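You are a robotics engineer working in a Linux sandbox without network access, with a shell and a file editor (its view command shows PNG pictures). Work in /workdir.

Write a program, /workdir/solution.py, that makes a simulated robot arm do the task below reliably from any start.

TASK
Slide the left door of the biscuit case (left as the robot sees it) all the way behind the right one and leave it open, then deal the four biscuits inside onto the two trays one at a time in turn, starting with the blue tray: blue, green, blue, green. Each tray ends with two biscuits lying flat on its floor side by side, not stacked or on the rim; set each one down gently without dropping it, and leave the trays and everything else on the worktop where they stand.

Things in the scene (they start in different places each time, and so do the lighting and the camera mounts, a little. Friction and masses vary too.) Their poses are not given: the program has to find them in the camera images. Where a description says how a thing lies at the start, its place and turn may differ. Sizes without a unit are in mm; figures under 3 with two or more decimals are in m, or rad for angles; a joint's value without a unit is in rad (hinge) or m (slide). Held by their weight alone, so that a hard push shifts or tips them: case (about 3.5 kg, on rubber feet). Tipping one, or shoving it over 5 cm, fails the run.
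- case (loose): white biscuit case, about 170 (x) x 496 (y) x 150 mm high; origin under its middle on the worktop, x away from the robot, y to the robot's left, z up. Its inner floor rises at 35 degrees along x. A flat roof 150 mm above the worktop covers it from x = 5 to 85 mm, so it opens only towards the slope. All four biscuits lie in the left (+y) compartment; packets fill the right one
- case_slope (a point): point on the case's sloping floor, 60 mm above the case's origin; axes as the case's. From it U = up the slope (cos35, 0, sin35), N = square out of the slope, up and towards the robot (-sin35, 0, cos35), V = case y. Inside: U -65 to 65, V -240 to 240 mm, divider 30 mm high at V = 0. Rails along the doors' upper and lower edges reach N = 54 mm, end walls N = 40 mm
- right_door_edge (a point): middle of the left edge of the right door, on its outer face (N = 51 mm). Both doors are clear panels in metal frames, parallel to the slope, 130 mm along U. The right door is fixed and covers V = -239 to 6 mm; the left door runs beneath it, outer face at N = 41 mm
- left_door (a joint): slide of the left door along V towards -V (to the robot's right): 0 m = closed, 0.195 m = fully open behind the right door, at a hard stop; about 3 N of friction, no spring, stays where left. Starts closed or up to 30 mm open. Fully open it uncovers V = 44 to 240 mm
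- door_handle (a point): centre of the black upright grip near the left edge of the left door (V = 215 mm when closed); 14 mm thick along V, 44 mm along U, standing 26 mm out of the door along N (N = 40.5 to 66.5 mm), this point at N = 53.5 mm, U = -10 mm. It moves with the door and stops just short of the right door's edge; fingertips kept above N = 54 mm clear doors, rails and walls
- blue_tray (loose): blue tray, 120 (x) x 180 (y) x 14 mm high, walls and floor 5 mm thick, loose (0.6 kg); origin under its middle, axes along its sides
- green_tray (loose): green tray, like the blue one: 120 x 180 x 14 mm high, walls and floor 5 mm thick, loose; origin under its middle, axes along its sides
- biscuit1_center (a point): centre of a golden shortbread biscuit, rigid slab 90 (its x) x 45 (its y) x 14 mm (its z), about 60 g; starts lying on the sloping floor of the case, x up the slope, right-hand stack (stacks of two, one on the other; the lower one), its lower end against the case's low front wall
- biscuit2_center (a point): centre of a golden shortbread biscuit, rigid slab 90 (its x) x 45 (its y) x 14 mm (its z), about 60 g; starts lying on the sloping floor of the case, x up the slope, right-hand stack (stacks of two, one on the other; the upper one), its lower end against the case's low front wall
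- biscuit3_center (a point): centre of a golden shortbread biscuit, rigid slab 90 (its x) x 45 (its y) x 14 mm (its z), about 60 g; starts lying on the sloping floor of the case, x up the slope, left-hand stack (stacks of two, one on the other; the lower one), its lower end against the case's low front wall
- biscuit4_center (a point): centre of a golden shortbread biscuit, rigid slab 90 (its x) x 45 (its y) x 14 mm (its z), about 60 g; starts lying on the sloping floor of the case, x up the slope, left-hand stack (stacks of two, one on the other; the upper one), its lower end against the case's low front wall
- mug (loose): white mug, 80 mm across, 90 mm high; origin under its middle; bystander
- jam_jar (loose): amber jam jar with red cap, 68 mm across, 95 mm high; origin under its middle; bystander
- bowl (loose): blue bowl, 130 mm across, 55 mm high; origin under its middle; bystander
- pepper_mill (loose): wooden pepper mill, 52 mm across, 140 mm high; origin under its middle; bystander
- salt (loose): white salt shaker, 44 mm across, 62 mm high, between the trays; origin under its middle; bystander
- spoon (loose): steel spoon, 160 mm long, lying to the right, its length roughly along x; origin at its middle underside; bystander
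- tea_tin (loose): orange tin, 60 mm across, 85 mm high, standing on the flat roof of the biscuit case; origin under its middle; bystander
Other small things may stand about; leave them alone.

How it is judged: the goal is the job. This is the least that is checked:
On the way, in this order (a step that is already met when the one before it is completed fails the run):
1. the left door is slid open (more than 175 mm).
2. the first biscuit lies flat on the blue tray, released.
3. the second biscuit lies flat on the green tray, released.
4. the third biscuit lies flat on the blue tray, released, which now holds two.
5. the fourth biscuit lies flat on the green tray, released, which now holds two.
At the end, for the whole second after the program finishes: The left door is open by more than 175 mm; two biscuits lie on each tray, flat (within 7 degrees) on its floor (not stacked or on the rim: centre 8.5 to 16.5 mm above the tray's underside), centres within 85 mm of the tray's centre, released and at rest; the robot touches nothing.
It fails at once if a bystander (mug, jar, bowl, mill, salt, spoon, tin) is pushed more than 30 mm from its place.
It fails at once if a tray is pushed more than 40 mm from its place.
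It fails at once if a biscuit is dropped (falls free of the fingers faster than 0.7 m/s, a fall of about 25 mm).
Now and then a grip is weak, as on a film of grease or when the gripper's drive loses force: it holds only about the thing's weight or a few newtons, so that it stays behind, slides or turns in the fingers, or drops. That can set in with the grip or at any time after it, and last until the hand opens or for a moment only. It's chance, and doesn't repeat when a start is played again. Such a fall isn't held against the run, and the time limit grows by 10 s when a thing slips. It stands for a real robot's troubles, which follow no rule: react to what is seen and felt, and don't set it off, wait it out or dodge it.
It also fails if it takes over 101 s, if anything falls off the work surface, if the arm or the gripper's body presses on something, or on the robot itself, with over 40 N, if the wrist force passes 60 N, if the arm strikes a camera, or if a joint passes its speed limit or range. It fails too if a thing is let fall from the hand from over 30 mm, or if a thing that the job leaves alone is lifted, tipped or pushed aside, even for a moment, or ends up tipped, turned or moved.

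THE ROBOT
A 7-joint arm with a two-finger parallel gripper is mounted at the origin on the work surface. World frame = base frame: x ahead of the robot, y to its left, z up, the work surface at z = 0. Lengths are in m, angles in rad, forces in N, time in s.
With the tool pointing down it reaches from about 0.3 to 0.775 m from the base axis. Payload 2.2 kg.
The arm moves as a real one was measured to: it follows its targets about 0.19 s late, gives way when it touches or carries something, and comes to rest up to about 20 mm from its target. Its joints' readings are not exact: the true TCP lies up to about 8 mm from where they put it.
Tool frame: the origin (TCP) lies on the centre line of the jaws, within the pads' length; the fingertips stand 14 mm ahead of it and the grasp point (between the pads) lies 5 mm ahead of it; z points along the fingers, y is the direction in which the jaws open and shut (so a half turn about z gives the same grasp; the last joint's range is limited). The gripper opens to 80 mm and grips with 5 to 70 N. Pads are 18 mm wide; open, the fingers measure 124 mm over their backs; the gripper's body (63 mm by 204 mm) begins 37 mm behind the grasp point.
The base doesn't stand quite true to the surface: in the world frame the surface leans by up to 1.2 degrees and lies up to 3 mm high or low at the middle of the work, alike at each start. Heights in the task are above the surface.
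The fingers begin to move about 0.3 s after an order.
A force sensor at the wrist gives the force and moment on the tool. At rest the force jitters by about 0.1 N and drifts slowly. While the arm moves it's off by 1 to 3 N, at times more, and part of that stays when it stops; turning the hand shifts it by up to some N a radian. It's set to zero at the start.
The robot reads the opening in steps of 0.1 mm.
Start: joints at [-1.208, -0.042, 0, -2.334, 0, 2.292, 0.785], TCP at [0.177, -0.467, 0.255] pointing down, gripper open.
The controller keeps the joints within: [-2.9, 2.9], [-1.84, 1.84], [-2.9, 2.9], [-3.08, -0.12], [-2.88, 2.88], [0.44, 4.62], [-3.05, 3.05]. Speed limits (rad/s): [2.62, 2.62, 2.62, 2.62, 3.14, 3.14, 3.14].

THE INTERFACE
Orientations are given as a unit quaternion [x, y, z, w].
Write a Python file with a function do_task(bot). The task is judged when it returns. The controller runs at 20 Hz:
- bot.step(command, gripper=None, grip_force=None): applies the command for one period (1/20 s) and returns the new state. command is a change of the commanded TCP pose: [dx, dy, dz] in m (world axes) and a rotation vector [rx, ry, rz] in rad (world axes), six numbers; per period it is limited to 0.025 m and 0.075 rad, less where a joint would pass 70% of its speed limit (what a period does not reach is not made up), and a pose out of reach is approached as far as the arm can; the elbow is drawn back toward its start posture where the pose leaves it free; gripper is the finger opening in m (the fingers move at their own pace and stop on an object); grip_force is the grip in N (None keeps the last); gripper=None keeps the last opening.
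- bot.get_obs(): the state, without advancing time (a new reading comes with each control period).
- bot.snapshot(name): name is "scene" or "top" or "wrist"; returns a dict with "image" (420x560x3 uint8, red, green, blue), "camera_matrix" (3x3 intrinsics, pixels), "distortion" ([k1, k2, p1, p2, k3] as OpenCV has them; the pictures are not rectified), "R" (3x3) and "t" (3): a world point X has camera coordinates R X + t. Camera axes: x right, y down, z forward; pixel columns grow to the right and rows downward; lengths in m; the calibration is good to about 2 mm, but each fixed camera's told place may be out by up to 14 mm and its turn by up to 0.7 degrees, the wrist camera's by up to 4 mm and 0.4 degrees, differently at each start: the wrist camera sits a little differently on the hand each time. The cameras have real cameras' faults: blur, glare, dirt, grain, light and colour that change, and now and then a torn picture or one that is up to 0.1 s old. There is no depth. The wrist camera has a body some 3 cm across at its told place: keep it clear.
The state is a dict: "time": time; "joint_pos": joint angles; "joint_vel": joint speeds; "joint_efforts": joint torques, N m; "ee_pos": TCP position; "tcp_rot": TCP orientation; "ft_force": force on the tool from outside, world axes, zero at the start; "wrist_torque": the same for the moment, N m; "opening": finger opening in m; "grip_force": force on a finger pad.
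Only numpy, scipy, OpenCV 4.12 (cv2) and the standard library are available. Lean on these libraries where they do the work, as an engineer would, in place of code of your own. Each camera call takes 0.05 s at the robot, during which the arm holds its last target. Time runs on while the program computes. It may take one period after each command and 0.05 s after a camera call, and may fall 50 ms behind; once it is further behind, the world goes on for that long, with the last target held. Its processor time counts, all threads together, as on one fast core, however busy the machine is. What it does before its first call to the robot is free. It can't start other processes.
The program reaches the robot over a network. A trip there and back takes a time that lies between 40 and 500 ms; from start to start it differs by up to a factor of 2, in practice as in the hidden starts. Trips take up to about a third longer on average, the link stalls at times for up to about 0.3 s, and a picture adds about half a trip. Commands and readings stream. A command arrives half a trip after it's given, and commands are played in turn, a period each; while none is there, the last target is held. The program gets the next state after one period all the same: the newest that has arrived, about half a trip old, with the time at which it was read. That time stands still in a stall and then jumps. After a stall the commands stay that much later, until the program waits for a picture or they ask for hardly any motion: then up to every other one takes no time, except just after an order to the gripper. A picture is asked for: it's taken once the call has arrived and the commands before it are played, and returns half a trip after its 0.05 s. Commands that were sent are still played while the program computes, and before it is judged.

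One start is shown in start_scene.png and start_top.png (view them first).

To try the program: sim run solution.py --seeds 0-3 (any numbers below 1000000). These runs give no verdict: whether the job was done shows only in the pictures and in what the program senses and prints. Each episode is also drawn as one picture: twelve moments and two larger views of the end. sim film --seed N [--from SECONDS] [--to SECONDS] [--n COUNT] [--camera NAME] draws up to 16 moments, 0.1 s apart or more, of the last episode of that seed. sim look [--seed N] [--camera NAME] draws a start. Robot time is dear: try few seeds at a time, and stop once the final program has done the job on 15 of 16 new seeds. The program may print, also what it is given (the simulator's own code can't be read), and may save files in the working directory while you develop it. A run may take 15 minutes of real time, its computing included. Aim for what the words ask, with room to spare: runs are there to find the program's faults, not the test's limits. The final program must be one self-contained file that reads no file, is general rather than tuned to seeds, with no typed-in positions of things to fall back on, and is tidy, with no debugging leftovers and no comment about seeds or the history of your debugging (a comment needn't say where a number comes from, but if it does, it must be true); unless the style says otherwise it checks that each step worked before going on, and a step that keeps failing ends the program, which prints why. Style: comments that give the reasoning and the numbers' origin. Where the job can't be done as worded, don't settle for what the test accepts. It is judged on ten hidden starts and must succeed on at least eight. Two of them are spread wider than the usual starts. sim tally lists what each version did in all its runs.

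View /workdir/start_scene.png

View /workdir/start_top.png

```bash
cd /workdir; ls -la; sim --help; sim run --help; sim look --help; sim film --help; nproc; python3 -V
```

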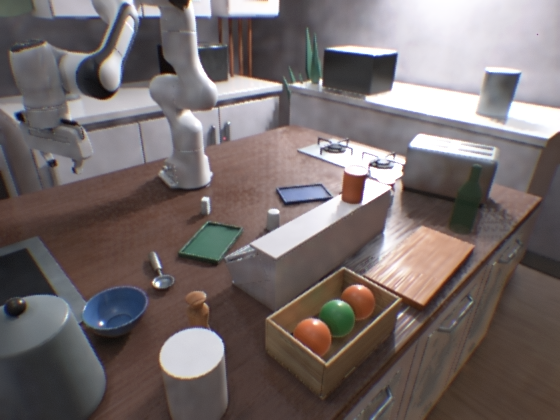

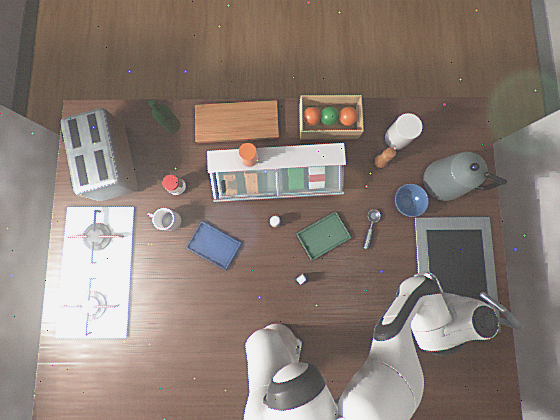

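```text
total 716
drwxr-xr-x  3 agent agent   4096 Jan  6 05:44 .
drwxr-xr-x 23 root  root    4096 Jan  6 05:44 ..
drwxr-xr-x  2 agent agent   4096 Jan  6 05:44 pics
-rw-r--r--  1 agent agent 313994 Jan  1  1970 start_scene.png
-rw-r--r--  1 agent agent 403907 Jan  1  1970 start_top.png
usage: sim [-h] {run,look,film,tally} ...

positional arguments:
  {run,look,film,tally}

options:
  -h, --help            show this help message and exit
usage: sim run [-h] [--seeds SEEDS] [--film] program

positional arguments:
  program

options:
  -h, --help     show this help message and exit
  --seeds SEEDS
  --film
usage: sim look [-h] [--seed SEED] [--camera CAMERA]

options:
  -h, --help       show this help message and exit
  --seed SEED
  --camera CAMERA
usage: sim film [-h] [--seed SEED] [--from START] [--to STOP] [--n N]
                [--camera CAMERA]

options:
  -h, --help       show this help message and exit
  --seed SEED
  --from START
  --to STOP
  --n N
  --camera CAMERA
4
Python 3.13.15
```

```bash
cd /workdir; for s in 0 1 2 3 4 5 6 7; do sim look --seed $s --camera top; done; sim look --seed 0 --camera wrist; ls pics; python3 -c "import matplotlib; print('mpl')"; python3 -c "import cv2,scipy;print(cv2.__version__,scipy.__version__)"
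```

```text
picture: /workdir/pics/look_1.png
picture: /workdir/pics/look_2.png
picture: /workdir/pics/look_3.png
picture: /workdir/pics/look_4.png
picture: /workdir/pics/look_5.png
picture: /workdir/pics/look_6.png
picture: /workdir/pics/look_7.png
picture: /workdir/pics/look_8.png
picture: /workdir/pics/look_9.png
look_1.png
look_2.png
look_3.png
look_4.png
look_5.png
look_6.png
look_7.png
look_8.png
look_9.png
4.12.0 1.16.1
Traceback (most recent call last):
  File "<string>", line 1, in <module>
    import matplotlib; print('mpl')
    ^^^^^^^^^^^^^^^^^
ModuleNotFoundError: No module named 'matplotlib'
```

```bash
cd /workdir; python3 -c "
import cv2,numpy as np
im=[cv2.imread(f'pics/look_{i}.png') for i in range(1,10)]
print([i.shape for i in im])
im=[cv2.resize(i,(560,420)) for i in im]
cv2.imwrite('m.png',np.vstack([np.hstack(im[i:i+3]) for i in (0,3,6)]))"
```

View /workdir/m.png

```text
[(420, 560, 3), (420, 560, 3), (420, 560, 3), (420, 560, 3), (420, 560, 3), (420, 560, 3), (420, 560, 3), (420, 560, 3), (420, 560, 3)]
```

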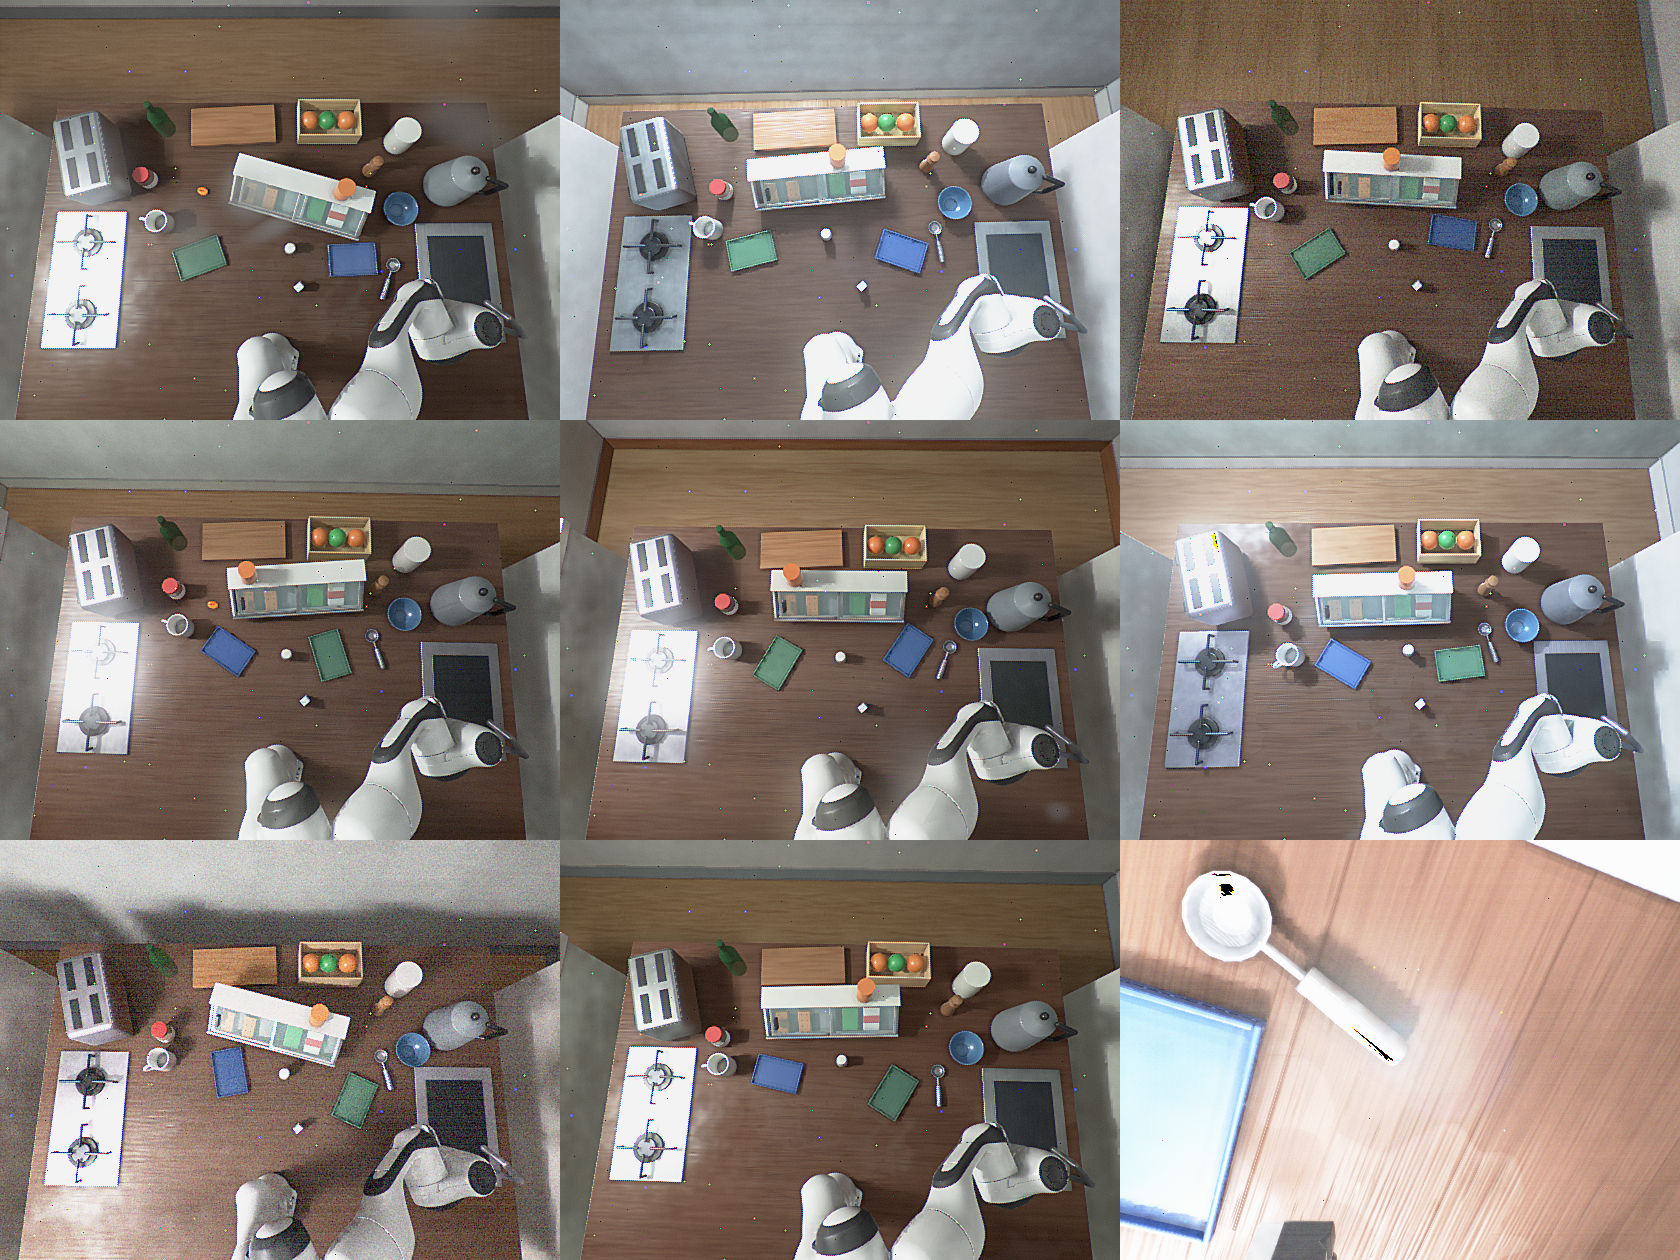

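```bash
cd /workdir; mkdir -p d; cat > probe1.py <<'E'
import numpy as np, pickle, cv2, time
from scipy.spatial.transform import Rotation as Ro
def do_task(bot):
    np.set_printoptions(precision=4,suppress=True,linewidth=160)
    o=bot.get_obs(); print(o)
    D={'snaps':[], 'log':[]}
    def snap(n):
        t0=bot.get_obs()['time']
        s=bot.snapshot(n); o=bot.get_obs(); D['snaps'].append((n,s,o)); print(n,t0,o['time'])
        return s,o
    for n in ['top','scene','wrist']:
        s,o=snap(n); print(s.keys(),s['camera_matrix'],s['distortion'],s['R'],-s['R'].T@s['t'])
    R=Ro.from_quat(o['tcp_rot']); print(R.as_matrix())
    print('cam in tool',R.inv().apply(-s['R'].T@s['t']-o['ee_pos']),R.as_matrix().T@s['R'].T)
    st={'p':np.array(o['ee_pos']),'R':R}
    def go(p,R,T,hold=15):
        p0,R0=st['p'].copy(),st['R']; rv=(R*R0.inv()).as_rotvec(); n=int(T*20)
        for i in range(1,n+hold+1):
            u=min(1,i/n); u=u*u*(3-2*u)
            pn=p0+u*(np.array(p)-p0); Rn=Ro.from_rotvec(u*rv)*R0
            o=bot.step(np.r_[pn-st['p'],(Rn*st['R'].inv()).as_rotvec()])
            st['p'],st['R']=pn,Rn; D['log'].append((pn,Rn.as_quat(),o))
        print(o['time'],'err',o['ee_pos']-pn,(Ro.from_quat(o['tcp_rot'])*Rn.inv()).as_rotvec(),o['joint_pos'],o['ft_force'])
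    down=Ro.from_matrix(np.diag([1,-1,-1]))
    tilt=lambda a:Ro.from_euler('y',-a,degrees=True)*down
    go([0.33,-0.2,0.33],down,2); snap('wrist')
    go([0.36,0.0,0.33],down,1.5); snap('wrist');snap('top');snap('scene')
    go([0.36,0.2,0.30],down,1.5); snap('wrist')
    go([0.40,0.1,0.30],tilt(35),1.5); snap('wrist');snap('scene')
    go([0.46,0.12,0.23],tilt(35),1.5); snap('wrist');snap('scene')
    go([0.46,0.0,0.23],tilt(35),1.5,40); snap('wrist')
    pickle.dump(D,open(f'd/p1_{time.time():.0f}.pkl','wb'))
E
sim run probe1.py --seeds 0; ls d
```

```text
seed 0: ran (19.6 s)
  peaks (forces smoothed over 0.04 s; joint_speed as a share of its limit): {'wrist_N': 0.8, 'joint_speed': 0.36}
  printed:
    {'time': 0.0, 'joint_pos': array([-1.2081, -0.0361,  0.0001, -2.3336, -0.    ,  2.2925,  0.7854]), 'joint_vel': array([-0.001 ,  0.0003, -0.0009,  0.0004,  0.0003,  0.0012,  0.0005]), 'joint_efforts': array([ -0.4388, -27.4245,  -0.4395,  21.1575,   0.4734,   2.417 ,  -0.0293]), 'ee_pos': array([ 0.1774, -0.4673,  0.2522]), 'tcp_rot': array([ 0.8231, -0.5679, -0.0021, -0.0014]), 'ft_force': array([0., 0., 0.]), 'wrist_torque': array([-0.0014, -0.0009, -0.0021]), 'grip_force': 0.0, 'opening': 0.08051100000000001}
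    top 0.0 0.1583
    dict_keys(['image', 'camera_matrix', 'distortion', 'R', 't']) [[320.8888   0.     280.62  ]
     [  0.     320.9413 202.71  ]
     [  0.       0.       1.    ]] [-0.0328  0.0366 -0.0002  0.     -0.0126] [[-0.0129 -0.9999 -0.01  ]
     [-0.9811  0.0146 -0.1929]
     [ 0.193   0.0073 -0.9812]] [ 0.318  -0.041   1.2366]
    scene 0.1583 0.375
    dict_keys(['image', 'camera_matrix', 'distortion', 'R', 't']) [[379.715    0.     279.8675]
     [  0.     379.2775 208.4938]
     [  0.       0.       1.    ]] [-0.0539  0.0591 -0.0008  0.0007 -0.0192] [[ 0.7252  0.6883  0.0193]
     [ 0.3486 -0.3429 -0.8723]
     [-0.5938  0.6393 -0.4886]] [ 1.1672 -0.7119  0.6494]
    wrist 0.375 0.6
    dict_keys(['image', 'camera_matrix', 'distortion', 'R', 't']) [[528.9375   0.     290.6125]
     [  0.     528.9375 209.0625]
     [  0.       0.       1.    ]] [0.0327 0.     0.     0.     0.    ] [[-0.9355 -0.3534 -0.0007]
     [-0.3304  0.8736  0.3573]
     [-0.1256  0.3344 -0.934 ]] [ 0.2245 -0.5311  0.3304]
    [[ 0.3549 -0.9349 -0.0018]
     [-0.9349 -0.3549  0.0047]
     [-0.0051  0.     -1.    ]]
    cam in tool [ 0.076  -0.0214 -0.0786] [[-0.0016 -0.9358 -0.3525]
     [ 1.     -0.0012 -0.0013]
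     [ 0.0008 -0.3525  0.9358]]
    3.3667 err [ 0.0061 -0.005  -0.002 ] [-0.0084 -0.0057 -0.0143] [-0.6851 -0.4769  0.1307 -2.563   0.0646  2.0979  0.1989] [-8.1115 -3.8017 -0.2059]
    wrist 3.3667 3.6083
    5.8667 err [ 0.0042 -0.0012  0.0004] [ 0.0046 -0.0105  0.0154] [-0.2599 -0.5944  0.2369 -2.6357  0.1555  2.0595  0.6354] [-8.1046 -3.8336 -0.176 ]
    wrist 5.8667 6.1083
    top 6.1083 6.3083
    scene 6.3083 6.5333
    8.775 err [-0.0061 -0.0046 -0.0006] [-0.004   0.0104  0.0146] [ 0.1863 -0.41    0.3076 -2.5651  0.1466  2.1563  1.1579] [-7.8914 -3.7726 -0.1267]
    wrist 8.775 9.0333
    11.2833 err [ 0.0028  0.0007 -0.0028] [-0.0049  0.0283  0.0149] [ 0.0689 -0.5535  0.1914 -2.9241 -0.1944  2.9417  1.21  ] [-6.7878 -3.6852 -3.8341]
    wrist 11.2833 11.5333
    scene 11.5333 11.7667
    14.025 err [-0.0054 -0.0034 -0.0016] [-0.0241  0.0134  0.0058] [-0.683  -0.2528  0.9144 -2.7998 -0.3592  3.2267  1.4141] [-6.7217 -3.7195 -3.7901]
    wrist 14.025 14.275
    scene 14.275 14.4917
    17.9833 err [ 0.0006 -0.0008  0.0004] [-0.006   0.0158 -0.0071] [-0.1344 -0.1672  0.0424 -2.8365 -0.3817  3.2727  1.0939] [-6.6326 -3.4933 -3.9373]
    wrist 17.9833 18.2333
seed 0 drawn, picture: /workdir/pics/film_1_0.png
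1 run
p1_1799214331.pkl
```

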